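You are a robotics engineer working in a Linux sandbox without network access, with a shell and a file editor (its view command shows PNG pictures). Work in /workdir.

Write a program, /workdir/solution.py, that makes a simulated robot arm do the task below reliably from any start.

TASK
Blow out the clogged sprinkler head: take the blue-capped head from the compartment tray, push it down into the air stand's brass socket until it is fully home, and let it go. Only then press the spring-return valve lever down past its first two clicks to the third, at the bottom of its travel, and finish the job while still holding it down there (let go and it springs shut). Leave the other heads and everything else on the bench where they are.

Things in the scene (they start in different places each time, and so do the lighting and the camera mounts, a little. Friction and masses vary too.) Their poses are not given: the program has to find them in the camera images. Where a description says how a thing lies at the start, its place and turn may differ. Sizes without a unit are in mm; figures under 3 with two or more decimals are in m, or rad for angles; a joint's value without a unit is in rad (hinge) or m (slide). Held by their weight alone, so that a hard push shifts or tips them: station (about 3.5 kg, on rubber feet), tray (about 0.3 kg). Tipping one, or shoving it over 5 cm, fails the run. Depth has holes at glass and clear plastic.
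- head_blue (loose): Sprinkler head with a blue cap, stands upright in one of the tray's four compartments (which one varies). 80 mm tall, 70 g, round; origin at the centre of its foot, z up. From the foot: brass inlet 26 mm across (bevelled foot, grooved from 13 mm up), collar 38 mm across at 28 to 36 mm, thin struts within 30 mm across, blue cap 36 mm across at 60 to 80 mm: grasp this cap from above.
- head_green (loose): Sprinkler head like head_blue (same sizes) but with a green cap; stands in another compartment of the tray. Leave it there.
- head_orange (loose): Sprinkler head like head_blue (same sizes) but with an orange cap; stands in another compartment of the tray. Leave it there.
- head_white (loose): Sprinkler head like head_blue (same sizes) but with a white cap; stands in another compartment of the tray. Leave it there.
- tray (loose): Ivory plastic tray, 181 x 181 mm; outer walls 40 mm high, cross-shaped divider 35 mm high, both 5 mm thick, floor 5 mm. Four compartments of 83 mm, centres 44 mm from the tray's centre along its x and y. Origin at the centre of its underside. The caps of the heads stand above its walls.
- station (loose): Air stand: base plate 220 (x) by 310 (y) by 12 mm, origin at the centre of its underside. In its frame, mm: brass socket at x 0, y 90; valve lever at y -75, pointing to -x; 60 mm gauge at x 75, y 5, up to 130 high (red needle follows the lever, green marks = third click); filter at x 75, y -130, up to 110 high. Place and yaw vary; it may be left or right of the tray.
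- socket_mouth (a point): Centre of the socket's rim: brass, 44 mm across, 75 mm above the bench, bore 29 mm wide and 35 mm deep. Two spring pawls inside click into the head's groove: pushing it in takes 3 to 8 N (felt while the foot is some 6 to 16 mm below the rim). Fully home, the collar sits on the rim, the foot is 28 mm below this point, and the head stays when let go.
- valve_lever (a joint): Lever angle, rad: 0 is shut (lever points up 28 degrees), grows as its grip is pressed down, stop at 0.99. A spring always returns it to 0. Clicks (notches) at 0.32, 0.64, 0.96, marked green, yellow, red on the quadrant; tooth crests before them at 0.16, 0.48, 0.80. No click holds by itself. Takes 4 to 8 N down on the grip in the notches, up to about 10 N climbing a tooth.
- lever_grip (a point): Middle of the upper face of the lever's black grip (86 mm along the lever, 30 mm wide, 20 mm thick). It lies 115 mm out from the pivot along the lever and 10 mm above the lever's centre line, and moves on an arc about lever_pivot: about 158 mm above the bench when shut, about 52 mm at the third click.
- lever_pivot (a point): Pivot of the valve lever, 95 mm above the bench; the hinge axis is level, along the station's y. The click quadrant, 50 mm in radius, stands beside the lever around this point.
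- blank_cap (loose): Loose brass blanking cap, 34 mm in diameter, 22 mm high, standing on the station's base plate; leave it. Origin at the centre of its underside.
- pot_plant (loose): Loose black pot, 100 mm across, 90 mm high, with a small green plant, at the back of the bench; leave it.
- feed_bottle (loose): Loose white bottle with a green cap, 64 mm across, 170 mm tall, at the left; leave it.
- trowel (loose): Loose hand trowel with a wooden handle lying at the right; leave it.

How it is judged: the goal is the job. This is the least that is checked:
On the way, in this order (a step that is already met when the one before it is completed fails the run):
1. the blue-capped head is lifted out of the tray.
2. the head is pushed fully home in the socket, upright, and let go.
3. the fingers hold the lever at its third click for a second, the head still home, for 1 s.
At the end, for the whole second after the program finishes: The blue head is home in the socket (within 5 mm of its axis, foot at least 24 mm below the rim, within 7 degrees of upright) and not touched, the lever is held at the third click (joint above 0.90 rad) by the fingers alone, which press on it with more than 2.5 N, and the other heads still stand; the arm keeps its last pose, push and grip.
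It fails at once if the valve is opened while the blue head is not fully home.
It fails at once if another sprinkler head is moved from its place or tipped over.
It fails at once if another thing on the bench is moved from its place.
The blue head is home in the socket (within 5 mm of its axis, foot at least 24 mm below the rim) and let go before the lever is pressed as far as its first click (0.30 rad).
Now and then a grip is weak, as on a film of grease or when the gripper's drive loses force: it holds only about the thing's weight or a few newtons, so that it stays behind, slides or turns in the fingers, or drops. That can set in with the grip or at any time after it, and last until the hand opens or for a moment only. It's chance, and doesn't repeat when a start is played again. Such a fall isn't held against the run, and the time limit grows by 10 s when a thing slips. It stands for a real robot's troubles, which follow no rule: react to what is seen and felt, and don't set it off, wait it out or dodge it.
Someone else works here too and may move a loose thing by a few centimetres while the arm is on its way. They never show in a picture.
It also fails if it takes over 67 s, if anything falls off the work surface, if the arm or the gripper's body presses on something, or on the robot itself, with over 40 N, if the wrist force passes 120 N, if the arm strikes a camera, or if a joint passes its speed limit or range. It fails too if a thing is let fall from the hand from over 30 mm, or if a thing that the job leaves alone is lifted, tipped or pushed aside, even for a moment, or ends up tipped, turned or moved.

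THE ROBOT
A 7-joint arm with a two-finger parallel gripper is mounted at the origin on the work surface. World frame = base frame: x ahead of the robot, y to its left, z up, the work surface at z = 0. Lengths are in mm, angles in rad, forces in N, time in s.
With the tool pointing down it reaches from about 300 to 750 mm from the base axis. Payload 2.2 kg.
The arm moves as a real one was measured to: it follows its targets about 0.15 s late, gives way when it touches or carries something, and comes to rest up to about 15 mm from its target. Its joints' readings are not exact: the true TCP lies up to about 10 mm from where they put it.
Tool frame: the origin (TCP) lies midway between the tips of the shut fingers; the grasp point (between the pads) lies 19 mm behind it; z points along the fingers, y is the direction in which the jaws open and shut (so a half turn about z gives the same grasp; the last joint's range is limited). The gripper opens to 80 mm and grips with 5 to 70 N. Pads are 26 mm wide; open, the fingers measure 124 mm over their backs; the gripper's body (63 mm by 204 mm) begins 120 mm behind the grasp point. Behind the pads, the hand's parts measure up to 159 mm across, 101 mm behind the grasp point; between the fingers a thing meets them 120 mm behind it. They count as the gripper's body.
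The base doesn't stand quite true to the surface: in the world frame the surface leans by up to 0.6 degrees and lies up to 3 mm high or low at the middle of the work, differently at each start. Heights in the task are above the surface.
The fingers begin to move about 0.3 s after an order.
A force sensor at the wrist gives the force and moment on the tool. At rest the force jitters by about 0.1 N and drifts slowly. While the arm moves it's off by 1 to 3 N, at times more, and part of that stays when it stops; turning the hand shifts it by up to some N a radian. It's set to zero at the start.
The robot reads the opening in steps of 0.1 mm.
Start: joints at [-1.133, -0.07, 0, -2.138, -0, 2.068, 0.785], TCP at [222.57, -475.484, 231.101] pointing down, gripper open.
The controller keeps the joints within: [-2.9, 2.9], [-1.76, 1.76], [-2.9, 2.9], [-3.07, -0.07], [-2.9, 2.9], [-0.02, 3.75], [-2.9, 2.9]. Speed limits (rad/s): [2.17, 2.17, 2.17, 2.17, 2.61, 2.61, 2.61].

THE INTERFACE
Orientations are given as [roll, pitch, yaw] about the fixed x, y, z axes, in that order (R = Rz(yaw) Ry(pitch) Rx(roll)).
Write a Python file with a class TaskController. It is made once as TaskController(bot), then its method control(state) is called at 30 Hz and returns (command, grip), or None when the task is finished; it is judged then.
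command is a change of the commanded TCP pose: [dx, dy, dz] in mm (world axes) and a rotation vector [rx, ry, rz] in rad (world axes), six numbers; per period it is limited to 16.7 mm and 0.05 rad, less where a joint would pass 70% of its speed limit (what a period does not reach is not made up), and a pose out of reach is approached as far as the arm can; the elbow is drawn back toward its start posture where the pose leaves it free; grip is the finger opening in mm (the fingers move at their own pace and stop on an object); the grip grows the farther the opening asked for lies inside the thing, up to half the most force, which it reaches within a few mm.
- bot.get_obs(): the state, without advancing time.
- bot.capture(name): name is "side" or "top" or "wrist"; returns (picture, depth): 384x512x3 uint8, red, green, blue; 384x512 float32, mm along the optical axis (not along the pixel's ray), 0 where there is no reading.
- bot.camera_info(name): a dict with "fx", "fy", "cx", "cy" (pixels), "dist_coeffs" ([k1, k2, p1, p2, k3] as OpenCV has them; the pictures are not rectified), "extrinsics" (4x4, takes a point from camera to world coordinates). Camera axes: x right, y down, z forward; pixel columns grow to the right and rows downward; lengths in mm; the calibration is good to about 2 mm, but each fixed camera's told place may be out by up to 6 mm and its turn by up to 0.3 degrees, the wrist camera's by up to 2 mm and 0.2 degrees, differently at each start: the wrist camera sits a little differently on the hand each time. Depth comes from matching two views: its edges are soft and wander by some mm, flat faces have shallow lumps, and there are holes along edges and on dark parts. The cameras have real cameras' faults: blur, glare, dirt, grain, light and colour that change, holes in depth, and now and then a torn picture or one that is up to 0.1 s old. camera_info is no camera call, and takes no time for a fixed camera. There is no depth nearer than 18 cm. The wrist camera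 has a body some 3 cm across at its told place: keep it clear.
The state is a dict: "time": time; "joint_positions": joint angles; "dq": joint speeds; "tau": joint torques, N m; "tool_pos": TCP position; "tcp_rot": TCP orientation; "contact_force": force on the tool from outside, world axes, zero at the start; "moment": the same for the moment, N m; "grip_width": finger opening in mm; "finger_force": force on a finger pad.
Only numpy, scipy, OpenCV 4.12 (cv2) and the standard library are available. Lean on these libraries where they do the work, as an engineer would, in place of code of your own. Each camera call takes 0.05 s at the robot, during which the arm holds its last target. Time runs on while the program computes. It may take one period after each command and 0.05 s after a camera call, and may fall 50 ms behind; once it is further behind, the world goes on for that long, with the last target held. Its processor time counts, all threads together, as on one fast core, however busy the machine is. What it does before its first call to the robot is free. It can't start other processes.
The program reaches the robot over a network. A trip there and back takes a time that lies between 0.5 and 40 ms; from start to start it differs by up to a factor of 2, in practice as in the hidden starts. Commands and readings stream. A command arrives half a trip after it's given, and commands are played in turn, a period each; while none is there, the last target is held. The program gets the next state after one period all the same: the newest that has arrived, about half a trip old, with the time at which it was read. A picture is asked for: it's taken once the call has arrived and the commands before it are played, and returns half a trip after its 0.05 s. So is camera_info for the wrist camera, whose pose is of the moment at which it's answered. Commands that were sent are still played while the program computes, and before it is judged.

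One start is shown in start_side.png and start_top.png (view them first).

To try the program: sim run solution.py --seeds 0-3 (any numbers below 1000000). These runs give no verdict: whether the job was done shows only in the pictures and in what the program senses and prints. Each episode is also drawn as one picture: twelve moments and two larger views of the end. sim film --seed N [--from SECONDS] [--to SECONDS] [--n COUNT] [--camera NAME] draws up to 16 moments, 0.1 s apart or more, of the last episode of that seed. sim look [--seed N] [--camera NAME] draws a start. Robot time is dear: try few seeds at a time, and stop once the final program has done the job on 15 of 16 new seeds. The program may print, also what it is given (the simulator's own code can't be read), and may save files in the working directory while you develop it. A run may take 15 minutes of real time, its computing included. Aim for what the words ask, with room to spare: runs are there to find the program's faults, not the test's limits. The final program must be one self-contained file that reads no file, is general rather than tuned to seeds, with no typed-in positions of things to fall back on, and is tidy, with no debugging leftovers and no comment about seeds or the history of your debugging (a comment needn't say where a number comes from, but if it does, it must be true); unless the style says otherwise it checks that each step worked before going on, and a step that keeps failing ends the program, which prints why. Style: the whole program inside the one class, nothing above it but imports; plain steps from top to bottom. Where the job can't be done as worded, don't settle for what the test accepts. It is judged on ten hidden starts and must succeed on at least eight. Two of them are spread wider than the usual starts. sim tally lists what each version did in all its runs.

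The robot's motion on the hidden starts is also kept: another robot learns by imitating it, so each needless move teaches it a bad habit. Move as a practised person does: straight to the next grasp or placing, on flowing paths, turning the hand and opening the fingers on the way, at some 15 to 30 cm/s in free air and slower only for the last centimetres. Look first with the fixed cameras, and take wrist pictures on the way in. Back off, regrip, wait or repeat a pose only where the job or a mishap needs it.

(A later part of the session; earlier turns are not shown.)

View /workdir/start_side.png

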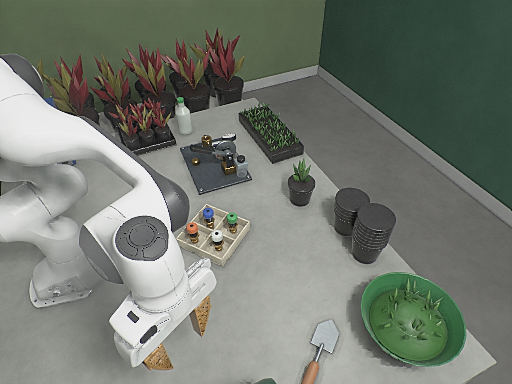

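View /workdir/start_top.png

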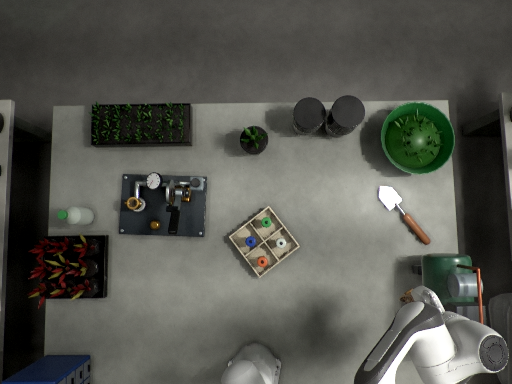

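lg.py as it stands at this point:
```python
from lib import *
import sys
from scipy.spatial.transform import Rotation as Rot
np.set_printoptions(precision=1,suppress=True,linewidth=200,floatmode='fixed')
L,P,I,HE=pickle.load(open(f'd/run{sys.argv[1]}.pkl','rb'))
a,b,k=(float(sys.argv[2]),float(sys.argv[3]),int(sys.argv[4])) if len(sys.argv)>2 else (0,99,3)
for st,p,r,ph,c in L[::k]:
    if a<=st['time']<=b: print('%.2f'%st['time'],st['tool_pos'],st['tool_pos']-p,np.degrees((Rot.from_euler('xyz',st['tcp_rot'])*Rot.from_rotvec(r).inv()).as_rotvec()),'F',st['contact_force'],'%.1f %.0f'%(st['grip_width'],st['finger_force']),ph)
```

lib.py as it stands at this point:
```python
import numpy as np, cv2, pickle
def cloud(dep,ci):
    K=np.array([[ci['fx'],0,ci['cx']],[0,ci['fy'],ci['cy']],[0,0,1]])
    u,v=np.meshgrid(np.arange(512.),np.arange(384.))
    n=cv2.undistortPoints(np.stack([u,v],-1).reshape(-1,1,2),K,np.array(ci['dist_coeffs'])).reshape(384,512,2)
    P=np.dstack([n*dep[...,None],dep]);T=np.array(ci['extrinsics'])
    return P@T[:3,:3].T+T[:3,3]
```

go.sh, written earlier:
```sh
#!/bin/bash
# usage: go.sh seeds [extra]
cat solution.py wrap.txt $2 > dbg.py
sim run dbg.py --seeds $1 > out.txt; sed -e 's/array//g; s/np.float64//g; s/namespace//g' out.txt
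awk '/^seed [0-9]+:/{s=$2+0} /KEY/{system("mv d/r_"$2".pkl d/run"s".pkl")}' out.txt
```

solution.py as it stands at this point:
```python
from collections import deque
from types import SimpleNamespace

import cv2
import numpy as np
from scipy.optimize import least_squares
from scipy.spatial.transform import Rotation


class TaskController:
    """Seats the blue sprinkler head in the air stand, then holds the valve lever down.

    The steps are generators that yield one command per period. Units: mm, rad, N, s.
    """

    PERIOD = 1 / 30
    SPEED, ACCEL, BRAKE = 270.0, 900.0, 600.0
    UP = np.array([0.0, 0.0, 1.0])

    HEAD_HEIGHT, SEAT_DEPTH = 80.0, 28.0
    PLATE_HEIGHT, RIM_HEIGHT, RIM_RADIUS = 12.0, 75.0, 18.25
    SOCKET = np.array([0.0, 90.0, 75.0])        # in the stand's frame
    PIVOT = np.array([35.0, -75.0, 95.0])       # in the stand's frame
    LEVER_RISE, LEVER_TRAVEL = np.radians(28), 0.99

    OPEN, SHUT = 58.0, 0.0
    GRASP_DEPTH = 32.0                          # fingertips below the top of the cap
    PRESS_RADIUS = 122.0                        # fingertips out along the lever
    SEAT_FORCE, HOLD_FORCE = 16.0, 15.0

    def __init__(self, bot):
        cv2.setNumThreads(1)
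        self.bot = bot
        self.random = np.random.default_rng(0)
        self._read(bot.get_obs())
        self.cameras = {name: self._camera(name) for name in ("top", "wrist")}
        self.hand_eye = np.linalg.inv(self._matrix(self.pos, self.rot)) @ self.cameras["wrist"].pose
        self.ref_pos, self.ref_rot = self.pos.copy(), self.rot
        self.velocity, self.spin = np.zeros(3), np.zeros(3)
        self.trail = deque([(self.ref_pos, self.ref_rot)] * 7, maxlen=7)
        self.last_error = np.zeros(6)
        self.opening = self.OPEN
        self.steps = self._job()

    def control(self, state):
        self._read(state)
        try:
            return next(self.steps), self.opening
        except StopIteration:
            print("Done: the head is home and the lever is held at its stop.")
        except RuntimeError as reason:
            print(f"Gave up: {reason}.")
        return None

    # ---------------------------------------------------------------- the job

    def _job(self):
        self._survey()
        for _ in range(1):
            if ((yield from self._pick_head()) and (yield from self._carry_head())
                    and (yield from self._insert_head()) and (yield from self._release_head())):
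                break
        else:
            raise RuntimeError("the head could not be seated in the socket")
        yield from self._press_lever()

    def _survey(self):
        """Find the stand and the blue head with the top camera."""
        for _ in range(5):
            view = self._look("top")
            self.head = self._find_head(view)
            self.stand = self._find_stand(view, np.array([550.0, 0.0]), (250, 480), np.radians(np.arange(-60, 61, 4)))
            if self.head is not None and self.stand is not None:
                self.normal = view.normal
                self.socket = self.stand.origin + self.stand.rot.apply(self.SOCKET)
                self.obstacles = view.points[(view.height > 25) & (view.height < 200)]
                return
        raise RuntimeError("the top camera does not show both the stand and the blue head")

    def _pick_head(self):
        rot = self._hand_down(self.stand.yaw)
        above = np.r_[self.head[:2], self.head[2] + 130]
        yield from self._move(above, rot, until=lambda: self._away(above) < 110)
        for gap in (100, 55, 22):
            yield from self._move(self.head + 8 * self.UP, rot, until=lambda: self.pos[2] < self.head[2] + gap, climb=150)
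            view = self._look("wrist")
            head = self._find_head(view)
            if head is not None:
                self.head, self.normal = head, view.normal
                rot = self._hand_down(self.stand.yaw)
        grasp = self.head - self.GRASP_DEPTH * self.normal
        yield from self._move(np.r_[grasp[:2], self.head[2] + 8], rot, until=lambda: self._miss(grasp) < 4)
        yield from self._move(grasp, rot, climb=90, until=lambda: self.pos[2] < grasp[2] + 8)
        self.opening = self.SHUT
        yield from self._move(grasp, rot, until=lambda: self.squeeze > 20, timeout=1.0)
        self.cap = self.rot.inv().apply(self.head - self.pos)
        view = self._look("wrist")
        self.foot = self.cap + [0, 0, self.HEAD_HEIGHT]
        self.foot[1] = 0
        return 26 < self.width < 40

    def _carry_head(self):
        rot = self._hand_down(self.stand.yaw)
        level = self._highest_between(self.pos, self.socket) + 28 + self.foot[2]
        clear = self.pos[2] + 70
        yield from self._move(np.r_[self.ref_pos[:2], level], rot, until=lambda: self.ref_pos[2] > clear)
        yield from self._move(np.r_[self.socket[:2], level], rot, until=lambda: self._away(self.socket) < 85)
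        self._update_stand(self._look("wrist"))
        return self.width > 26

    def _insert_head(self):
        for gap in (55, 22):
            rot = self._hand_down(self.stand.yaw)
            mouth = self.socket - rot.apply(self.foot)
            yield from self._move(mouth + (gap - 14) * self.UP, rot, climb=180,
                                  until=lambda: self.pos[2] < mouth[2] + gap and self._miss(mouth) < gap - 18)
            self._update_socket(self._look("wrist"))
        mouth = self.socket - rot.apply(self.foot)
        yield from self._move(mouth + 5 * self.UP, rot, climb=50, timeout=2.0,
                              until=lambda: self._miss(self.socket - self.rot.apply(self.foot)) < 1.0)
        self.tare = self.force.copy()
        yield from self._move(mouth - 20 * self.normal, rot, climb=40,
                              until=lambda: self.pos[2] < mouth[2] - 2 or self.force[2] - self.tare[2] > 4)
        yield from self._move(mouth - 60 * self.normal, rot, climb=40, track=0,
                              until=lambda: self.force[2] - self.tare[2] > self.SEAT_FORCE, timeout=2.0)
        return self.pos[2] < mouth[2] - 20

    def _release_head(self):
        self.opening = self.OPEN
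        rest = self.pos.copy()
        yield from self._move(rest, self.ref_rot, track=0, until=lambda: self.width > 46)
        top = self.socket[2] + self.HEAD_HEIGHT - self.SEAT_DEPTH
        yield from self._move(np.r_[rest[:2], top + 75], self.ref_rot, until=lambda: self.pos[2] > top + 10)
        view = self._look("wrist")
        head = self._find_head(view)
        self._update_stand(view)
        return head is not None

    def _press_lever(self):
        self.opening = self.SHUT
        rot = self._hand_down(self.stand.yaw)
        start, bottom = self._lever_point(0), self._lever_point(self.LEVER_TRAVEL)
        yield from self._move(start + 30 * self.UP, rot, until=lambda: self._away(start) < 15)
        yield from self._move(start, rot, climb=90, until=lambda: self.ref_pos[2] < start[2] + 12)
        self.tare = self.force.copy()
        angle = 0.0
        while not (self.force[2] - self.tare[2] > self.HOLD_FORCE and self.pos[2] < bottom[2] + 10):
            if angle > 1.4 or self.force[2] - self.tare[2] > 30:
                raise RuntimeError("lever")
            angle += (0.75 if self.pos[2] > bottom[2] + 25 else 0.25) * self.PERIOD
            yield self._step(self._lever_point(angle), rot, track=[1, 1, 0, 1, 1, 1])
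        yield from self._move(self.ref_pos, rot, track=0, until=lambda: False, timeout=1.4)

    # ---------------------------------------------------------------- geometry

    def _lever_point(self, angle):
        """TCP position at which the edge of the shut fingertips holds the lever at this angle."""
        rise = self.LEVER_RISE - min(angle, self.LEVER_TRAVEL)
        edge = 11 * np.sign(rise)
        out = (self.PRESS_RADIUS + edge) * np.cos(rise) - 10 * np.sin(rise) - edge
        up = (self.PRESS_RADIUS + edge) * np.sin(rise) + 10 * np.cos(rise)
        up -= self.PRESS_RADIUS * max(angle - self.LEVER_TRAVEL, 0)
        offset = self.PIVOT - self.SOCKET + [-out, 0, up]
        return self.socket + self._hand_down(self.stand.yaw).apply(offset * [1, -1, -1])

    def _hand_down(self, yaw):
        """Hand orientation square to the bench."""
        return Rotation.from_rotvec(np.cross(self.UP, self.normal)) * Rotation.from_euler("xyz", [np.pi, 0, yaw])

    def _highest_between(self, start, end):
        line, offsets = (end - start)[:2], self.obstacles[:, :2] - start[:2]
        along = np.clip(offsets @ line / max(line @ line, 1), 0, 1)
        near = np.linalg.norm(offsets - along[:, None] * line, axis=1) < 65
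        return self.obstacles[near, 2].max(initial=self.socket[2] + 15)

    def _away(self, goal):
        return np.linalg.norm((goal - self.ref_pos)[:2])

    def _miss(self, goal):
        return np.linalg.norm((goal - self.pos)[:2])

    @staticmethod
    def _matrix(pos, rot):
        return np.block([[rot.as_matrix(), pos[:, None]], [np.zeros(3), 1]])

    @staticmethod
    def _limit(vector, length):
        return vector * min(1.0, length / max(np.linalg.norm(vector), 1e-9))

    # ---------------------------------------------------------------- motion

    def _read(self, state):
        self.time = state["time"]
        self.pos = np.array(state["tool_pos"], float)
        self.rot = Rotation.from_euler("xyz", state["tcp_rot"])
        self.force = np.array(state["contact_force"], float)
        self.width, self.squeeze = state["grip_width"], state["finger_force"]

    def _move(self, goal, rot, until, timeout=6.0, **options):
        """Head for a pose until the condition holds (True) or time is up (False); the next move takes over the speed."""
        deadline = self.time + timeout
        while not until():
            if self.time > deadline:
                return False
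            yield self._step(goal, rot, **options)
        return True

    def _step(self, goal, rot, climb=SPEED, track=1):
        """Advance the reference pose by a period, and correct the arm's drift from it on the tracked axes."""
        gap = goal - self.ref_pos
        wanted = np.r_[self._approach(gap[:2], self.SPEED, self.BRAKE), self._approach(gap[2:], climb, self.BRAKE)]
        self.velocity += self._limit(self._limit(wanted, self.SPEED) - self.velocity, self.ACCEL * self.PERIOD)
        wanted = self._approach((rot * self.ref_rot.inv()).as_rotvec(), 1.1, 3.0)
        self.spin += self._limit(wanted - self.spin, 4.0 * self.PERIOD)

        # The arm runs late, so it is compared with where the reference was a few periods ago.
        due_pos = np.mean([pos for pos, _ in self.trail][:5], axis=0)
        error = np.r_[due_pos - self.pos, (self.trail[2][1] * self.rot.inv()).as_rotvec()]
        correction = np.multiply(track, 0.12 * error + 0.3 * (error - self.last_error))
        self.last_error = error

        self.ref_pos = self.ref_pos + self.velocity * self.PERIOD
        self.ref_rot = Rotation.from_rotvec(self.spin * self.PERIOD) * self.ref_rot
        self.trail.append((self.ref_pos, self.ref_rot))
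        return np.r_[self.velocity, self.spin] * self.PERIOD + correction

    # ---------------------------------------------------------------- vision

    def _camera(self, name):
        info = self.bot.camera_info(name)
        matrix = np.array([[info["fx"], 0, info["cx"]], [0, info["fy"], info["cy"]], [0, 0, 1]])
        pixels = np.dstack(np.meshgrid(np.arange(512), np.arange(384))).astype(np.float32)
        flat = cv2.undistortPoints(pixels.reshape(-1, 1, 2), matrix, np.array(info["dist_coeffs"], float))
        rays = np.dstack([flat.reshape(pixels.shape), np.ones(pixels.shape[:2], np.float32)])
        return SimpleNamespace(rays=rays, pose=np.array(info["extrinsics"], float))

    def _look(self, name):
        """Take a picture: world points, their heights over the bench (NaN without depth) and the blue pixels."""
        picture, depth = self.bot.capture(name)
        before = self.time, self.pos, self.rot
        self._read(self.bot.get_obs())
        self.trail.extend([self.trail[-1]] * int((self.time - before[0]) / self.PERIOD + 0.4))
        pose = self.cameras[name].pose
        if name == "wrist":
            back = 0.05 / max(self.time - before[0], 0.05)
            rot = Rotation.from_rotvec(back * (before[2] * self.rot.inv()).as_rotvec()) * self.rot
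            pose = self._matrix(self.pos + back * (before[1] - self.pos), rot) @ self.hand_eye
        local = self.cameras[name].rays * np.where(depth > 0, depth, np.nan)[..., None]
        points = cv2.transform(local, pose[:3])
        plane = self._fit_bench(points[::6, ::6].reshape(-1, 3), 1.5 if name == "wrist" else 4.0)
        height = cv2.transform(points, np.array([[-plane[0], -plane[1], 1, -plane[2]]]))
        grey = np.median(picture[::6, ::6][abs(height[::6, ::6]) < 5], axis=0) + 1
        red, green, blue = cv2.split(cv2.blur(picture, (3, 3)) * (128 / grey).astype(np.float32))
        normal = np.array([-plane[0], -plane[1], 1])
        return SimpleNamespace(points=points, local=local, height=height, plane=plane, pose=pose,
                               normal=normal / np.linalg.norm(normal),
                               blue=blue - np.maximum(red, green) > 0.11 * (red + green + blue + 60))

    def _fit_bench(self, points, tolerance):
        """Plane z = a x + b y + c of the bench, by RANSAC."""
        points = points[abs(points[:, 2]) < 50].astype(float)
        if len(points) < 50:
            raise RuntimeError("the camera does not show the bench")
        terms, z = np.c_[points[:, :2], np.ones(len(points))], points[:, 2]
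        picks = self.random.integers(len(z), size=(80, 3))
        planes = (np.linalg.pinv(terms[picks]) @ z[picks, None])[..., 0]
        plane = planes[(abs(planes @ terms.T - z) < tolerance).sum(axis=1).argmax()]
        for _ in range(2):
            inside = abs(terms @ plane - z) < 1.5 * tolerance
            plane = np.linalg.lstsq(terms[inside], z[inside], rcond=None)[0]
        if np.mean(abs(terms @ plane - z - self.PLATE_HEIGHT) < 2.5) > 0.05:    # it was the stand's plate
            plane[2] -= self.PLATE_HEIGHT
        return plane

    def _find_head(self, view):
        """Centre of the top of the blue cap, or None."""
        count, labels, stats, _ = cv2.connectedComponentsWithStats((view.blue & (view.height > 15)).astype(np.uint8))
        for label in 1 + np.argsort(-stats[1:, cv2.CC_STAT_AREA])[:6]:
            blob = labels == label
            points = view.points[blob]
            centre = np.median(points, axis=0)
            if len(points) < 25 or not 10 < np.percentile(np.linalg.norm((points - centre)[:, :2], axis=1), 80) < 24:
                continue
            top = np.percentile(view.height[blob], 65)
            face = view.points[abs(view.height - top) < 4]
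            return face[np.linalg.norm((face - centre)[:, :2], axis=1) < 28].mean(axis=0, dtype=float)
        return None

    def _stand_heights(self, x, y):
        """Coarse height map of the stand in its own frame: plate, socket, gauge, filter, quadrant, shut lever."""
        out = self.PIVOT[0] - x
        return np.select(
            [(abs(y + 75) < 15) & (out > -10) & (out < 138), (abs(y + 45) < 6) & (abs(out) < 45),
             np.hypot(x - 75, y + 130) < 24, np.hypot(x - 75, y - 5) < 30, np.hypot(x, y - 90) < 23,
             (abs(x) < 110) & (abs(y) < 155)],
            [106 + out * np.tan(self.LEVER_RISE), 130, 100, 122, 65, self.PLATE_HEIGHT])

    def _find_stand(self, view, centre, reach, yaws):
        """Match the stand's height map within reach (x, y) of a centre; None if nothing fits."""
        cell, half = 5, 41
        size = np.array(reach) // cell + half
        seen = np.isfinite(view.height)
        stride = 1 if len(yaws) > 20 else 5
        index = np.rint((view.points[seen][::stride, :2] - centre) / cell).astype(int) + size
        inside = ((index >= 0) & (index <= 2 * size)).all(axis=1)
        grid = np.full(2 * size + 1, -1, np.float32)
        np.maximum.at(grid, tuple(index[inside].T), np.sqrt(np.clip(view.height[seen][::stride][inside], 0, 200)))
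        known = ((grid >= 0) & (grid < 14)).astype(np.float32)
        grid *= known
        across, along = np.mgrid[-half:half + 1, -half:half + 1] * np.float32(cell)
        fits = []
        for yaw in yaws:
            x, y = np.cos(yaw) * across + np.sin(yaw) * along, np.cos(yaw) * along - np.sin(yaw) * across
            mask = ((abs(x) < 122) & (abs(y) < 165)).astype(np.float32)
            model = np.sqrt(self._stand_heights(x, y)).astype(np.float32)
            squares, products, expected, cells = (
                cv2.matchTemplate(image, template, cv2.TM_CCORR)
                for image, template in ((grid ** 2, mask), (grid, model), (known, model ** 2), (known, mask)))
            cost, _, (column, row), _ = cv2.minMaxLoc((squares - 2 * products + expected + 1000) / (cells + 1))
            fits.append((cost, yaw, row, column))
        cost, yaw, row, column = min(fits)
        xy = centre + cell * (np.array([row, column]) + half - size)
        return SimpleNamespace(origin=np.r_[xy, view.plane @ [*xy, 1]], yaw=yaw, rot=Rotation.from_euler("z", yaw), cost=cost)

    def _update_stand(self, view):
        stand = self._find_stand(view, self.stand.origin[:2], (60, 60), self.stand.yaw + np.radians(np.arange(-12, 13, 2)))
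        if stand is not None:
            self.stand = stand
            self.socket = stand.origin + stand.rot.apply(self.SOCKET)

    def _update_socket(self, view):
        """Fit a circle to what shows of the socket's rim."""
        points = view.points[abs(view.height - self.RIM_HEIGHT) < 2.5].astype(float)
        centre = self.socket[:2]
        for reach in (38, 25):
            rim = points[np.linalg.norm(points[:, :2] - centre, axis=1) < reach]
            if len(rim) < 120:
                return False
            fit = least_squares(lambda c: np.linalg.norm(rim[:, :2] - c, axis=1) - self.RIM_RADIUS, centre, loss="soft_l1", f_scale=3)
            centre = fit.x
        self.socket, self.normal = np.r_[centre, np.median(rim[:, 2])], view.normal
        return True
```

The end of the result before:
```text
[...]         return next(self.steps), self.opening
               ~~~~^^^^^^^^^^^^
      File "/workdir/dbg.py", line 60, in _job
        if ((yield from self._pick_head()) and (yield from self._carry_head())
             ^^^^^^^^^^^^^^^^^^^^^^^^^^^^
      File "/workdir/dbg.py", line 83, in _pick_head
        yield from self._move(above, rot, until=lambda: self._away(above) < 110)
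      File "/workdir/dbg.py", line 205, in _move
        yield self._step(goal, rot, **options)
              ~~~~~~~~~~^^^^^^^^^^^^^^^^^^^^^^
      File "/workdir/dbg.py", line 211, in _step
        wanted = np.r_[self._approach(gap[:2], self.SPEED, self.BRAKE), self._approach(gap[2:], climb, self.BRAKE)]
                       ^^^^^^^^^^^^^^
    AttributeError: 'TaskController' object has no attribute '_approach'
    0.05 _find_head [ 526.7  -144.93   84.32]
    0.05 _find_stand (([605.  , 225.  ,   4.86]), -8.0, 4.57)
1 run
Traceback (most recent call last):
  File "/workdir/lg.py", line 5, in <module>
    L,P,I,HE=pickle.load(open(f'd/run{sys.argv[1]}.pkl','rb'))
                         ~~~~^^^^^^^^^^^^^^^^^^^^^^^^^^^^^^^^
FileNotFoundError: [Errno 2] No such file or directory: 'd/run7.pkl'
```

```bash
cd /workdir; grep -q "def _approach" solution.py || python3 - <<'E'
s=open('solution.py').read()
s=s.replace('''    # ---------------------------------------------------------------- vision
''','''    @staticmethod
    def _approach(gap, speed, brake):
        """Velocity that closes a gap: cruise, brake evenly, ease in."""
        distance, ease = max(np.linalg.norm(gap), 1e-9), brake / 10
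        return gap / distance * min(speed, np.sqrt(2 * brake * distance + ease ** 2) - ease)

    # ---------------------------------------------------------------- vision
''')
open('solution.py','w').write(s)
E
./go.sh 7; python3 lg.py 7
```

```text
seed 7: ran (15.75 s, 0.25 s of it while the program computed)
  peaks (forces smoothed over 0.04 s; joint_speed as a share of its limit): {'wrist_N': 25.53, 'joint_speed': 0.61}
  printed:
    0.05 _find_head [ 526.7  -144.93   84.32]
    0.05 _find_stand (([605.  , 225.  ,   4.86]), -8.0, 4.57)
    2.09 _find_head [ 534.74 -153.42   87.18]
    2.38 _find_head [ 534.3  -151.61   89.04]
    2.73 _find_head [ 534.59 -150.7    89.02]
    6.03 _find_stand (([620.  , 225.  ,   8.02]), -8.0, 6.02)
    6.69 _update_socket (True, ([628.47, 313.81,  83.94]))
    7.28 _update_socket (True, ([626.83, 314.7 ,  84.9 ]))
    10.03 _find_head [625.65 314.38 136.61]
    10.03 _find_stand (([615.  , 230.  ,   8.46]), -10.0, 7.86)
    Done: the head is home and the lever is held at its stop.
    KEY 445.69
seed 7 drawn, picture: /workdir/pics/film_11_7.png
1 run
0.00 [ 222.5 -475.3  229.5] [-0.6 -0.7  0.3] [-0.0  0.0 -0.3] F [0.0 0.0 0.0] 80.5 0 _pick_head:83
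0.30 [ 222.5 -475.3  229.5] [-6.5 -7.0  3.0] [-0.0  0.0 -2.5] F [-0.0 -0.1  0.0] 80.5 0 _pick_head:83
0.40 [ 223.2 -474.7  229.2] [-17.5 -19.1   7.5] [ 0.0  0.1 -7.0] F [-0.9 -0.8  0.5] 80.5 0 _pick_head:83
0.50 [ 228.9 -468.6  225.9] [-29.0 -31.7   8.4] [  0.3   0.5 -11.3] F [-2.3 -1.4  1.1] 80.5 0 _pick_head:83
0.60 [ 243.3 -453.4  218.8] [-32.8 -36.3   3.3] [  0.9   1.1 -13.0] F [-2.3 -1.8 -0.9] 74.3 0 _pick_head:83
0.70 [ 265.3 -432.4  212.1] [-29.1 -35.2  -2.6] [  1.1   1.5 -12.9] F [-1.6 -1.1 -1.3] 64.8 0 _pick_head:83
0.80 [ 287.6 -409.6  210.2] [-25.1 -32.2  -4.2] [  0.7   1.4 -12.1] F [ 0.3 -0.1 -2.5] 58.8 0 _pick_head:83
0.90 [ 304.4 -388.4  213.2] [-26.6 -31.0  -1.2] [  0.3   0.8 -11.3] F [ 0.1  0.5 -0.9] 58.1 0 _pick_head:83
1.00 [ 317.4 -369.3  217.4] [-31.9 -31.6   3.1] [  0.0   0.2 -10.6] F [-1.2 -0.6  0.4] 58.0 0 _pick_head:83
1.10 [ 332.0 -350.0  219.2] [-35.6 -32.2   4.9] [-0.1 -0.3 -8.7] F [-1.0  0.3  0.3] 58.0 0 _pick_head:83
1.20 [ 350.9 -329.5  217.8] [-34.9 -31.6   3.5] [-0.1 -0.5 -6.2] F [ 0.3 -0.6 -0.1] 58.0 0 _pick_head:83
1.30 [ 371.3 -308.1  215.8] [-32.8 -30.1   1.5] [-0.2 -0.5 -3.6] F [-0.4 -0.3 -0.1] 58.0 0 _pick_head:83
1.40 [ 389.9 -287.4  213.7] [-32.6 -29.2  -0.6] [-0.4 -0.5 -1.3] F [ 0.1  0.1 -1.3] 58.0 0 _pick_head:83
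1.50 [ 406.8 -268.6  213.0] [-33.9 -30.3  -1.3] [-0.5 -0.6  1.0] F [-0.3  1.4  0.0] 58.0 0 _pick_head:83
1.60 [ 424.9 -251.9  214.5] [-33.9 -33.3   1.1] [-0.5 -0.8  2.5] F [-1.4 -1.5 -0.1] 58.0 0 _pick_head:85
1.70 [ 445.2 -234.0  215.9] [-30.4 -33.5  11.3] [-0.5 -1.1  2.6] F [ 0.0 -0.7  0.5] 58.0 0 _pick_head:85
1.80 [ 465.2 -212.4  214.0] [-25.6 -28.5  23.9] [-0.2 -1.1  1.9] F [ 0.2 -2.2  2.4] 58.0 0 _pick_head:85
1.90 [ 480.8 -189.8  204.5] [-22.5 -19.4  29.4] [ 0.6 -0.6  1.1] F [1.1 1.3 0.4] 58.0 0 _pick_head:85
2.00 [ 493.6 -173.5  187.8] [-19.0 -13.2  27.8] [ 1.0 -0.1  0.5] F [1.8 0.8 0.1] 58.0 0 _pick_head:85
2.16 [ 509.9 -160.8  158.0] [-12.2  -4.5  12.9] [ 1.5  0.7 -0.1] F [ 0.8  0.8 -2.4] 58.0 0 _pick_head:85
2.26 [ 517.4 -158.1  146.7] [-11.2  -3.3  16.6] [ 1.6  0.8 -0.2] F [-1.0  0.3 -0.8] 58.0 0 _pick_head:85
2.41 [ 528.2 -155.1  134.9] [-3.8 -2.0 18.2] [ 0.6  0.3 -0.2] F [0.2 1.4 0.4] 58.0 0 _pick_head:85
2.51 [ 531.8 -152.8  126.0] [-1.6 -0.6 18.5] [ 0.3  0.3 -0.1] F [0.1 0.7 0.0] 58.0 0 _pick_head:85
2.61 [ 534.1 -152.9  116.5] [ 0.1 -1.1 14.6] [ 0.2  0.4 -0.1] F [-0.2  0.3  0.8] 58.0 0 _pick_head:85
2.76 [ 536.0 -154.1  101.4] [ 1.4 -2.8  6.0] [ 0.2  0.4 -0.1] F [ 0.4 -0.4 -0.8] 58.0 0 _pick_head:93
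2.86 [ 536.8 -153.7   95.7] [ 1.8 -2.6  9.3] [ 0.2  0.4 -0.1] F [-0.1  0.0 -0.5] 58.0 0 _pick_head:93
2.96 [ 537.3 -152.5   92.8] [ 2.1 -1.5 15.4] [ 0.1  0.2 -0.1] F [ 0.0 -0.2  0.2] 58.0 0 _pick_head:93
3.06 [ 536.1 -151.0   87.6] [ 0.9 -0.0 19.0] [-0.0  0.1 -0.0] F [0.1 0.2 0.5] 58.0 0 _pick_head:93
3.16 [ 534.0 -150.4   78.4] [-1.2  0.6 15.9] [-0.1  0.1 -0.0] F [-0.4  0.0  0.1] 58.0 0 _pick_head:93
3.26 [ 533.0 -150.7   67.2] [-2.3  0.3  8.0] [-0.1  0.0 -0.0] F [-0.5 -0.8 -0.5] 58.0 0 _pick_head:93
3.36 [ 533.7 -151.4   58.1] [-1.5 -0.4  0.3] [-0.0 -0.0 -0.1] F [-0.3 -0.1 -0.4] 58.0 0 _pick_head:95
3.46 [ 534.6 -151.5   53.6] [-0.6 -0.5 -3.7] [ 0.0 -0.1 -0.1] F [-0.5  0.1 -0.8] 58.0 0 _pick_head:95
3.56 [ 535.8 -151.3   53.8] [ 0.5 -0.3 -3.3] [-0.1 -0.2  0.0] F [-0.8  0.9 -0.3] 58.0 0 _pick_head:95
3.66 [ 538.1 -151.4   55.4] [ 2.9 -0.5 -1.7] [-0.2 -0.4  0.1] F [-0.4  0.4 -0.1] 54.6 0 _pick_head:95
3.76 [ 539.1 -152.0   56.0] [ 3.9 -1.1 -1.0] [-0.4 -0.5  0.1] F [-0.5  0.1  0.0] 45.6 0 _pick_head:95
3.86 [ 538.8 -152.9   55.9] [ 3.5 -1.9 -1.1] [-0.4 -0.5  0.1] F [-0.6 -0.3  0.1] 35.7 0 _pick_head:95
4.01 [ 538.6 -153.5   55.9] [ 3.4 -2.5 -7.2] [-0.5 -0.4  0.1] F [-0.5  0.3 -0.0] 32.6 35 _carry_head:106
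4.11 [ 538.8 -153.5   56.3] [  3.6  -2.6 -21.7] [-0.6 -0.5  0.1] F [-0.6  0.1 -1.7] 32.6 35 _carry_head:106
4.21 [ 540.2 -154.0   60.7] [  5.0  -3.0 -41.3] [-0.7 -0.8 -0.1] F [-0.8 -0.5 -2.9] 32.6 35 _carry_head:106
4.31 [ 541.3 -154.6   75.4] [  6.1  -3.6 -53.6] [-0.7 -0.8 -0.5] F [-0.7  0.4 -3.3] 32.6 35 _carry_head:106
4.41 [ 542.2 -155.3  104.0] [  6.0  -9.8 -49.7] [-0.7 -0.6 -1.1] F [ 0.6 -1.0 -2.4] 32.6 35 _carry_head:107
4.51 [ 541.0 -154.0  140.7] [  2.4 -22.1 -34.1] [-0.8 -0.5 -1.2] F [-0.2 -0.6 -0.6] 32.6 35 _carry_head:107
4.61 [ 537.4 -145.6  173.0] [ -4.8 -33.9 -19.0] [-0.6 -0.4 -0.9] F [-1.5 -0.9  1.1] 32.6 35 _carry_head:107
4.71 [ 535.0 -127.4  192.8] [-11.1 -37.9 -14.1] [-0.3 -0.3  0.1] F [-0.6 -1.8  1.6] 32.6 35 _carry_head:107
4.81 [ 537.3 -102.2  201.8] [-13.0 -36.3 -17.5] [ 0.1 -0.2  1.4] F [-1.7  0.7  0.2] 32.6 35 _carry_head:107
4.91 [543.4 -76.6 208.3] [-11.3 -35.6 -20.5] [ 0.2 -0.2  1.7] F [-0.9 -0.0 -1.8] 32.6 35 _carry_head:107
5.01 [550.1 -53.0 218.8] [ -9.2 -37.7 -16.4] [ 0.3 -0.2  1.3] F [-0.5  0.9 -0.8] 32.6 35 _carry_head:107
5.11 [556.0 -30.5 231.3] [ -7.9 -41.6  -7.6] [ 0.3 -0.3  0.7] F [ 0.3 -0.1 -0.5] 32.6 35 _carry_head:107
5.21 [559.7  -6.1 240.9] [ -8.9 -43.8   0.2] [ 0.4 -0.4  0.3] F [ 0.4 -1.2 -0.1] 32.6 35 _carry_head:107
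5.31 [562.5  21.6 244.4] [-10.9 -42.6   3.1] [ 0.6 -0.3  0.0] F [-1.1 -1.5 -0.6] 32.6 35 _carry_head:107
5.41 [565.9  51.1 242.8] [-12.1 -39.7   1.3] [ 0.9 -0.1 -0.1] F [-0.3 -0.0 -0.6] 32.6 35 _carry_head:107
5.51 [571.0  78.1 240.0] [-11.7 -39.3  -1.6] [ 1.0  0.0 -0.1] F [-0.8  1.1  0.2] 32.6 35 _carry_head:107
5.61 [577.4 102.3 238.9] [-10.1 -41.7  -2.7] [ 0.9  0.1 -0.1] F [ 0.1 -0.0 -2.5] 32.6 35 _carry_head:107
5.71 [583.5 126.6 239.9] [ -8.6 -44.0  -1.7] [ 0.6  0.1 -0.1] F [-0.1 -0.9 -1.7] 32.6 35 _carry_head:107
5.81 [588.4 152.6 241.8] [ -8.4 -44.6   0.2] [ 0.5  0.1 -0.1] F [-1.0 -0.7 -0.5] 32.6 35 _carry_head:107
5.91 [592.2 179.7 242.8] [ -9.4 -44.1   1.2] [ 0.3  0.1 -0.0] F [-0.8  0.1 -1.1] 32.6 35 _carry_head:107
6.11 [600.3 230.6 241.7] [ -6.6 -18.6   2.8] [0.1 0.1 0.1] F [-0.3  2.3 -0.6] 32.6 35 _insert_head:115
6.21 [603.9 241.4 239.0] [-10.2 -29.8  10.9] [-0.1  0.4  0.0] F [-0.8  1.5 -0.8] 32.6 35 _insert_head:115
6.31 [608.9 248.0 236.0] [-12.7 -39.5  25.0] [ 0.1  0.5 -0.2] F [-0.5 -2.0  0.2] 32.6 35 _insert_head:115
6.41 [613.3 263.9 228.4] [-13.9 -34.6  32.6] [ 0.2  0.6 -0.2] F [ 0.4 -1.8  0.7] 32.6 35 _insert_head:115
6.51 [614.8 285.6 211.6] [-16.0 -20.5  26.8] [-0.1  1.1 -0.1] F [-1.4  0.7  0.1] 32.6 35 _insert_head:115
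6.61 [618.4 302.8 190.1] [-14.8  -7.7  12.4] [-0.7  1.6  0.0] F [-0.1  1.4 -0.5] 32.6 35 _insert_head:115
6.76 [632.6 311.6 168.0] [-0.0 -1.2  1.6] [-1.3  1.6 -0.2] F [ 0.4  0.2 -2.8] 32.6 35 _insert_head:115
6.86 [639.8 309.8 166.2] [ 8.6 -3.2 11.6] [-1.3  1.3 -0.6] F [-0.0 -1.2 -0.9] 32.6 35 _insert_head:115
6.96 [642.8 310.7 166.0] [12.1 -2.4 19.2] [-1.0  0.7 -0.6] F [-0.1 -0.7  1.3] 32.6 35 _insert_head:115
7.06 [640.2 314.0 157.6] [ 9.8  0.9 15.4] [-0.8  0.4 -0.2] F [-1.0  0.4  1.0] 32.6 35 _insert_head:115
7.16 [635.0 316.1 144.1] [4.6 2.9 4.1] [-0.8  0.3  0.2] F [-1.1  0.8 -1.4] 32.6 35 _insert_head:115
7.32 [631.6 313.6 133.0] [ 2.0 -0.0 -5.1] [-0.5  0.1 -0.0] F [-0.4  0.6 -1.8] 32.6 35 _insert_head:119
7.42 [632.2 311.0 136.5] [ 3.2 -2.9 -0.7] [-0.4 -0.2 -0.4] F [-0.7 -0.5 -1.2] 32.6 35 _insert_head:119
7.52 [631.6 311.4 141.3] [ 2.8 -2.6  4.5] [-0.1 -0.4 -0.6] F [-0.2 -0.1  0.1] 32.6 35 _insert_head:119
7.62 [628.7 313.2 142.1] [-0.2 -0.9  6.4] [-0.1 -0.3 -0.6] F [-0.2  0.5 -0.1] 32.6 35 _insert_head:122
7.72 [626.0 314.0 139.1] [-3.2 -0.1  7.4] [-0.2 -0.1 -0.5] F [-0.2  0.7 -0.9] 32.6 35 _insert_head:122
7.82 [625.1 312.9 135.4] [-4.2 -1.2  7.8] [-0.3 -0.0 -0.6] F [-0.1  0.8 -1.0] 32.6 35 _insert_head:122
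7.92 [625.9 311.2 132.3] [-3.4 -2.9  8.6] [-0.3 -0.1 -0.6] F [-0.5  0.1 -0.5] 32.6 35 _insert_head:122
8.02 [627.3 310.8 128.7] [-2.4 -3.4  9.0] [-0.1 -0.1 -0.5] F [-0.0 -0.2  0.7] 32.6 35 _insert_head:124
8.12 [628.4 311.7 124.1] [-1.9 -2.6  8.4] [ 0.0 -0.2 -0.3] F [-0.8 -1.3  2.8] 32.6 35 _insert_head:124
8.22 [629.0 312.0 121.4] [-1.5 -2.4  9.7] [-0.0 -0.2 -0.2] F [-0.6 -0.7  3.5] 32.6 35 _insert_head:124
8.32 [629.1 312.1 119.4] [-1.4 -2.3 11.7] [-0.1 -0.2 -0.1] F [-0.9 -0.7  1.9] 32.6 35 _insert_head:124
8.42 [629.0 312.0 115.0] [-1.5 -2.4 11.3] [-0.1 -0.1 -0.1] F [-0.8 -0.1  1.7] 32.6 35 _insert_head:124
8.52 [629.1 312.2 108.8] [-1.5 -2.2  9.1] [-0.1  0.0 -0.1] F [-0.8 -0.2 -0.4] 32.6 35 _insert_head:124
8.62 [629.5 312.9 102.6] [-1.0 -1.4  7.0] [-0.1  0.0 -0.1] F [-3.3 -1.1 15.5] 32.6 35 _insert_head:124
8.72 [629.9 312.8 102.8] [-0.7 -1.6 11.1] [-0.1 -0.0 -0.1] F [-2.2 -1.3  7.3] 32.6 35 _insert_head:124
8.82 [629.8 312.9 102.7] [-0.8 -1.5 15.0] [-0.1 -0.0 -0.1] F [-2.6 -1.4 10.4] 32.6 35 _insert_head:124
8.92 [629.8 312.9 102.5] [-0.8 -1.5 18.8] [-0.2 -0.0 -0.1] F [-3.1 -1.7 13.3] 32.6 35 _insert_head:124
9.02 [629.7 312.9 102.3] [-0.8 -1.4 21.6] [-0.2 -0.0 -0.1] F [-4.0 -1.7 17.2] 32.6 35 _release_head:131
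9.12 [629.7 312.9 102.1] [-0.5 -0.7 16.5] [-0.2 -0.0 -0.1] F [-4.6 -2.2 20.7] 32.6 35 _release_head:131
9.22 [629.7 312.9 102.3] [-0.1 -0.2  8.5] [-0.2 -0.0 -0.1] F [-4.3 -2.0 18.5] 32.6 35 _release_head:131
9.32 [629.8 312.8 102.6] [ 0.1 -0.1  4.1] [-0.1 -0.0 -0.1] F [-3.3 -1.3 11.6] 32.6 35 _release_head:131
9.42 [629.8 313.2 101.6] [0.1 0.3 0.7] [ 0.0 -0.0 -0.1] F [-0.6  0.3 -0.2] 38.8 0 _release_head:131
9.52 [629.7 313.0  99.7] [ 0.0  0.1 -3.3] [ 0.1 -0.0 -0.1] F [-0.6  0.1 -0.5] 48.4 0 _release_head:133
9.62 [630.1 313.3  99.7] [  0.4   0.4 -13.2] [ 0.1 -0.1 -0.1] F [-0.4  0.5 -0.1] 56.3 0 _release_head:133
9.72 [630.7 313.8 101.1] [  1.0   0.9 -30.7] [ 0.2 -0.2 -0.1] F [-0.6  0.0 -1.4] 57.8 0 _release_head:133
9.82 [635.1 315.9 110.6] [  5.4   3.0 -45.0] [ 0.6 -1.0 -0.1] F [-0.5 -0.4 -2.5] 58.0 0 _release_head:133
9.92 [639.7 317.7 132.6] [ 10.0   4.8 -42.0] [ 0.9 -1.8 -0.1] F [ 0.6 -0.3 -1.9] 58.0 0 _release_head:133
10.12 [632.4 313.7 189.7] [ 4.3  3.2 -0.2] [ 0.4 -1.1  0.6] F [0.3 0.0 2.5] 58.0 0 _press_lever:143
10.22 [627.9 312.0 198.7] [ 6.0 10.9 -3.2] [ 0.1 -0.7  1.4] F [-1.5  0.6  2.1] 58.0 0 _press_lever:143
10.32 [626.3 308.9 194.8] [ 14.4  22.9 -13.3] [-0.1 -0.2  1.4] F [-0.6  1.6 -1.0] 58.0 0 _press_lever:143
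10.42 [626.0 300.7 192.2] [ 27.1  34.3 -15.1] [-0.4  0.1  0.8] F [-0.2  1.1 -0.7] 56.8 0 _press_lever:143
10.52 [622.6 286.4 196.4] [38.3 42.4 -7.2] [-0.6  0.3  0.1] F [ 1.0  1.2 -0.3] 48.8 0 _press_lever:143
10.62 [608.8 264.0 204.2] [38.8 41.5  2.3] [-0.9  0.9 -0.3] F [0.3 0.6 2.1] 38.9 0 _press_lever:143
10.72 [584.4 235.2 209.5] [26.0 30.4  8.2] [-1.1  2.1 -0.4] F [-1.8  1.2  1.6] 29.0 0 _press_lever:143
10.82 [560.2 209.3 209.3] [10.9 18.3  8.2] [-0.9  2.4 -0.3] F [-1.6 -0.2  1.4] 19.0 0 _press_lever:143
10.92 [542.6 192.0 204.2] [-0.1 11.0  3.2] [-0.4  1.6 -0.2] F [-1.3 -0.8 -0.5] 9.1 0 _press_lever:143
11.02 [532.5 182.7 199.0] [-5.3  8.9  1.0] [-0.0  0.5  0.0] F [-0.9  0.3 -0.8] 1.4 0 _press_lever:144
11.12 [529.4 177.5 197.5] [-5.9  7.6  8.2] [ 0.3 -0.3  0.1] F [-1.3  0.8 -0.9] 0.5 0 _press_lever:144
11.22 [530.3 172.8 196.5] [-3.9  4.6 15.6] [ 0.4 -0.7  0.1] F [-0.9  0.1  0.6] 0.5 0 _press_lever:144
11.32 [530.5 168.0 191.2] [-1.2 -0.0 18.2] [ 0.3 -0.7  0.1] F [-0.1 -0.7  0.8] 0.5 0 _press_lever:151
11.42 [529.5 165.7 182.1] [ 1.2 -2.7 17.4] [ 0.2 -0.4  0.0] F [-0.4 -0.6 -0.2] 0.5 0 _press_lever:151
11.52 [529.1 165.9 173.6] [ 4.3 -3.1 17.6] [ 0.2 -0.2  0.1] F [-1.1 -0.2  4.2] 0.5 2 _press_lever:151
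11.62 [528.4 166.7 168.6] [ 6.7 -3.0 21.6] [ 0.1 -0.2  0.2] F [-0.8 -1.5  7.8] 0.5 3 _press_lever:151
11.72 [525.3 167.3 162.7] [ 6.2 -2.9 25.0] [ 0.1 -0.1  0.3] F [-0.9 -1.7  7.2] 0.5 3 _press_lever:151
11.82 [521.0 168.3 153.4] [ 3.9 -2.4 25.1] [ 0.1 -0.0  0.6] F [-0.6 -2.1  4.9] 0.5 2 _press_lever:151
11.92 [517.1 169.1 142.2] [ 1.1 -1.8 23.4] [0.1 0.0 0.8] F [-0.5 -1.5  4.7] 0.5 2 _press_lever:151
12.02 [514.5 169.7 131.6] [-1.0 -1.4 22.0] [0.1 0.1 0.9] F [-1.8 -1.3  5.1] 0.5 3 _press_lever:151
12.12 [513.1 170.2 123.3] [-2.7 -1.0 22.5] [0.1 0.2 1.0] F [-2.7 -1.3  7.7] 0.5 4 _press_lever:151
12.22 [512.3 170.5 115.7] [-4.4 -0.6 23.6] [0.0 0.3 0.8] F [-2.5 -1.3  7.5] 0.5 3 _press_lever:151
12.32 [511.9 170.8 106.9] [-6.2 -0.1 23.3] [0.0 0.3 0.5] F [-4.1 -1.3  6.4] 0.5 3 _press_lever:151
12.42 [512.4 171.2  97.5] [-7.8  0.5 22.2] [0.0 0.4 0.3] F [-4.6 -1.2  5.6] 0.5 3 _press_lever:151
12.52 [513.2 171.5  88.2] [-9.4  1.1 21.0] [-0.0  0.5  0.1] F [-6.6 -2.5  7.9] 0.5 5 _press_lever:151
12.62 [514.4 171.5  80.4] [-10.3   1.5  21.4] [-0.0  0.5  0.0] F [-6.6 -2.3  7.8] 0.5 5 _press_lever:151
12.72 [516.1 171.4  72.7] [-9.6  1.4 20.7] [ 0.0  0.4 -0.0] F [-7.5 -1.2  7.4] 0.5 4 _press_lever:151
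12.82 [518.5 171.2  64.2] [-7.5  1.2 17.5] [ 0.1  0.2 -0.1] F [-6.9 -1.0  6.5] 0.5 4 _press_lever:151
12.92 [521.5 171.0  56.1] [-4.7  1.0 13.6] [ 0.1  0.1 -0.2] F [-8.1 -0.7  6.7] 0.5 5 _press_lever:151
13.02 [523.9 170.7  50.1] [-2.4  0.8 10.4] [ 0.0  0.2 -0.3] F [-12.2  -1.8  16.5] 0.5 11 _press_lever:152
13.12 [524.5 170.9  50.0] [-1.8  0.9 10.1] [ 0.0  0.2 -0.3] F [-17.7  -3.3  18.7] 0.5 12 _press_lever:152
13.22 [524.5 170.9  50.0] [-1.8  0.9 10.0] [ 0.0  0.2 -0.3] F [-17.4  -3.3  18.6] 0.5 12 _press_lever:152
13.32 [524.5 170.8  50.0] [-1.8  0.9 10.0] [ 0.0  0.2 -0.3] F [-17.5  -3.3  18.7] 0.5 12 _press_lever:152
13.42 [524.5 170.9  50.0] [-1.8  0.9 10.0] [ 0.0  0.2 -0.3] F [-17.5  -3.3  18.7] 0.5 12 _press_lever:152
13.52 [524.5 170.9  50.0] [-1.8  0.9 10.0] [ 0.0  0.2 -0.3] F [-17.6  -3.3  18.8] 0.5 12 _press_lever:152
13.62 [524.5 170.8  50.0] [-1.8  0.9 10.0] [ 0.0  0.2 -0.3] F [-17.4  -3.3  18.8] 0.5 12 _press_lever:152
13.72 [524.5 170.8  50.0] [-1.8  0.9 10.0] [ 0.0  0.2 -0.3] F [-17.5  -3.3  18.7] 0.5 12 _press_lever:152
13.82 [524.5 170.9  50.0] [-1.8  0.9 10.0] [ 0.0  0.2 -0.3] F [-17.4  -3.4  18.8] 0.5 12 _press_lever:152
13.92 [524.5 170.9  50.0] [-1.8  0.9 10.0] [ 0.0  0.2 -0.3] F [-17.4  -3.3  18.7] 0.5 12 _press_lever:152
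14.02 [524.5 170.9  50.0] [-1.8  0.9 10.0] [ 0.0  0.2 -0.3] F [-17.4  -3.4  18.7] 0.5 12 _press_lever:152
14.12 [524.5 170.8  50.0] [-1.8  0.9 10.0] [ 0.0  0.2 -0.3] F [-17.4  -3.2  18.7] 0.5 12 _press_lever:152
14.22 [524.5 170.8  50.0] [-1.8  0.9 10.0] [ 0.0  0.2 -0.3] F [-17.4  -3.3  18.8] 0.5 12 _press_lever:152
14.32 [524.5 170.8  50.0] [-1.8  0.9 10.0] [ 0.0  0.2 -0.3] F [-17.6  -3.2  18.8] 0.5 12 _press_lever:152
14.42 [524.5 170.9  50.0] [-1.8  0.9 10.0] [ 0.0  0.2 -0.3] F [-17.3  -3.3  18.7] 0.5 12 _press_lever:152
```

View /workdir/pics/film_11_7.png

```bash
cd /workdir; cat > id.py <<'E'
from lib import *
from scipy.optimize import least_squares
from scipy import signal
np.set_printoptions(precision=3,suppress=True)
L,P,I,HE=pickle.load(open('d/run7.pkl','rb'));L=L[:-1]
t=np.array([l[0]['time'] for l in L]);y=np.array([l[0]['tool_pos'] for l in L]);u=y[0]+np.cumsum([l[4][0][:3] for l in L],0)
tc=np.r_[t[1:]-1/30,t[-1]]
T=np.arange(0,8,.005)
U=np.array([np.interp(T,np.c_[tc,tc+.0332].ravel(),np.c_[np.r_[y[0,k],u[:-1,k]],u[:,k]].ravel()) for k in range(3)]).T
m=t<7.9
for k in range(3):
    def f(p):
        w,z,d,fr=p;uu=np.interp(T-d,T,U[:,k]);x=uu[0];v=0;o=[]
        for a in uu:
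            v+=.005*(w*w*(a-x-fr*np.tanh(v/8))-2*z*w*v);x+=.005*v;o.append(x)
        return np.interp(t[m],T,o)-y[m,k]
    r=least_squares(f,[10,.6,.02,2]);print(k,r.x,r.fun.std())
for p in P: print(p[0],p[1],p[2],p[5],p[5]@[*p[4][:2,3],1])
E
python3 id.py
```

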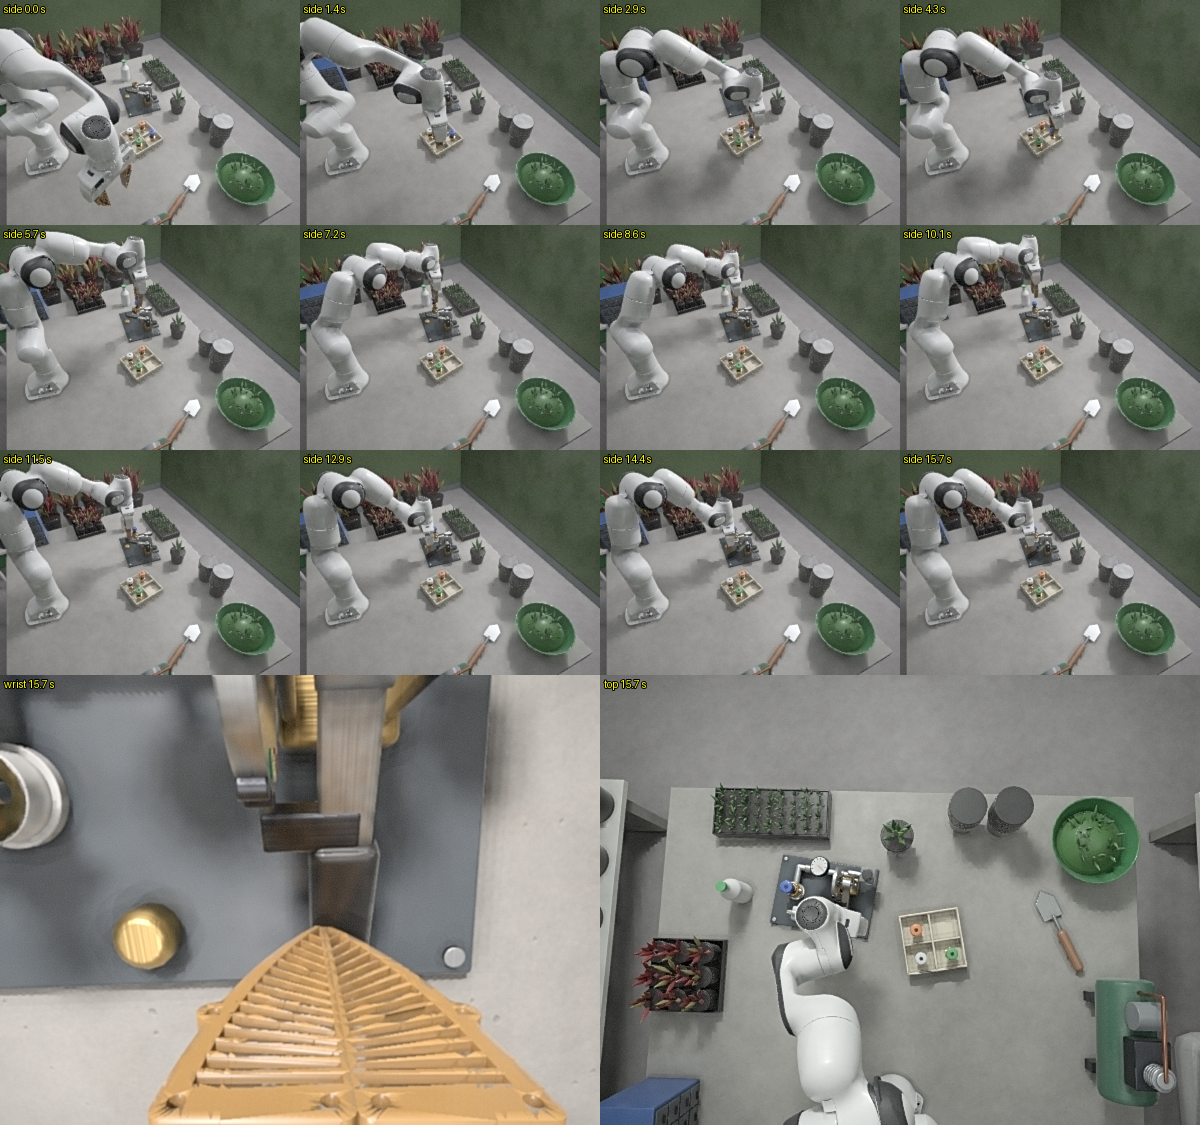

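```text
0 [24.2    1.729  0.001  4.813] 3.7112061816309994
1 [11.024  0.418  0.062  0.444] 2.9661598110181218
2 [10.826  0.481  0.075 -1.033] 2.1757303926290565
top 0.0 0.05 [ 0.009  0.008 -2.311] 1.2683748301890865
wrist 2.0333 2.0917 [ 0.017 -0.012 -8.656] 2.9746678084169424
wrist 2.325 2.375 [ 0.019 -0.01  -7.617] 5.104039220982081
wrist 2.675 2.725 [ 0.02  -0.009 -8.231] 5.382255661398231
wrist 3.8917 3.9417 [ 0.021 -0.007 -7.959] 5.5415445235092875
wrist 5.975 6.025 [ 0.028  0.001 -9.584] 9.189203011897785
wrist 6.6417 6.6917 [  0.03    0.004 -11.241] 10.866532307726299
wrist 7.225 7.2833 [  0.03    0.006 -11.294] 11.468476068027806
wrist 9.9833 10.0333 [  0.029   0.005 -10.454] 11.306913746973988
```

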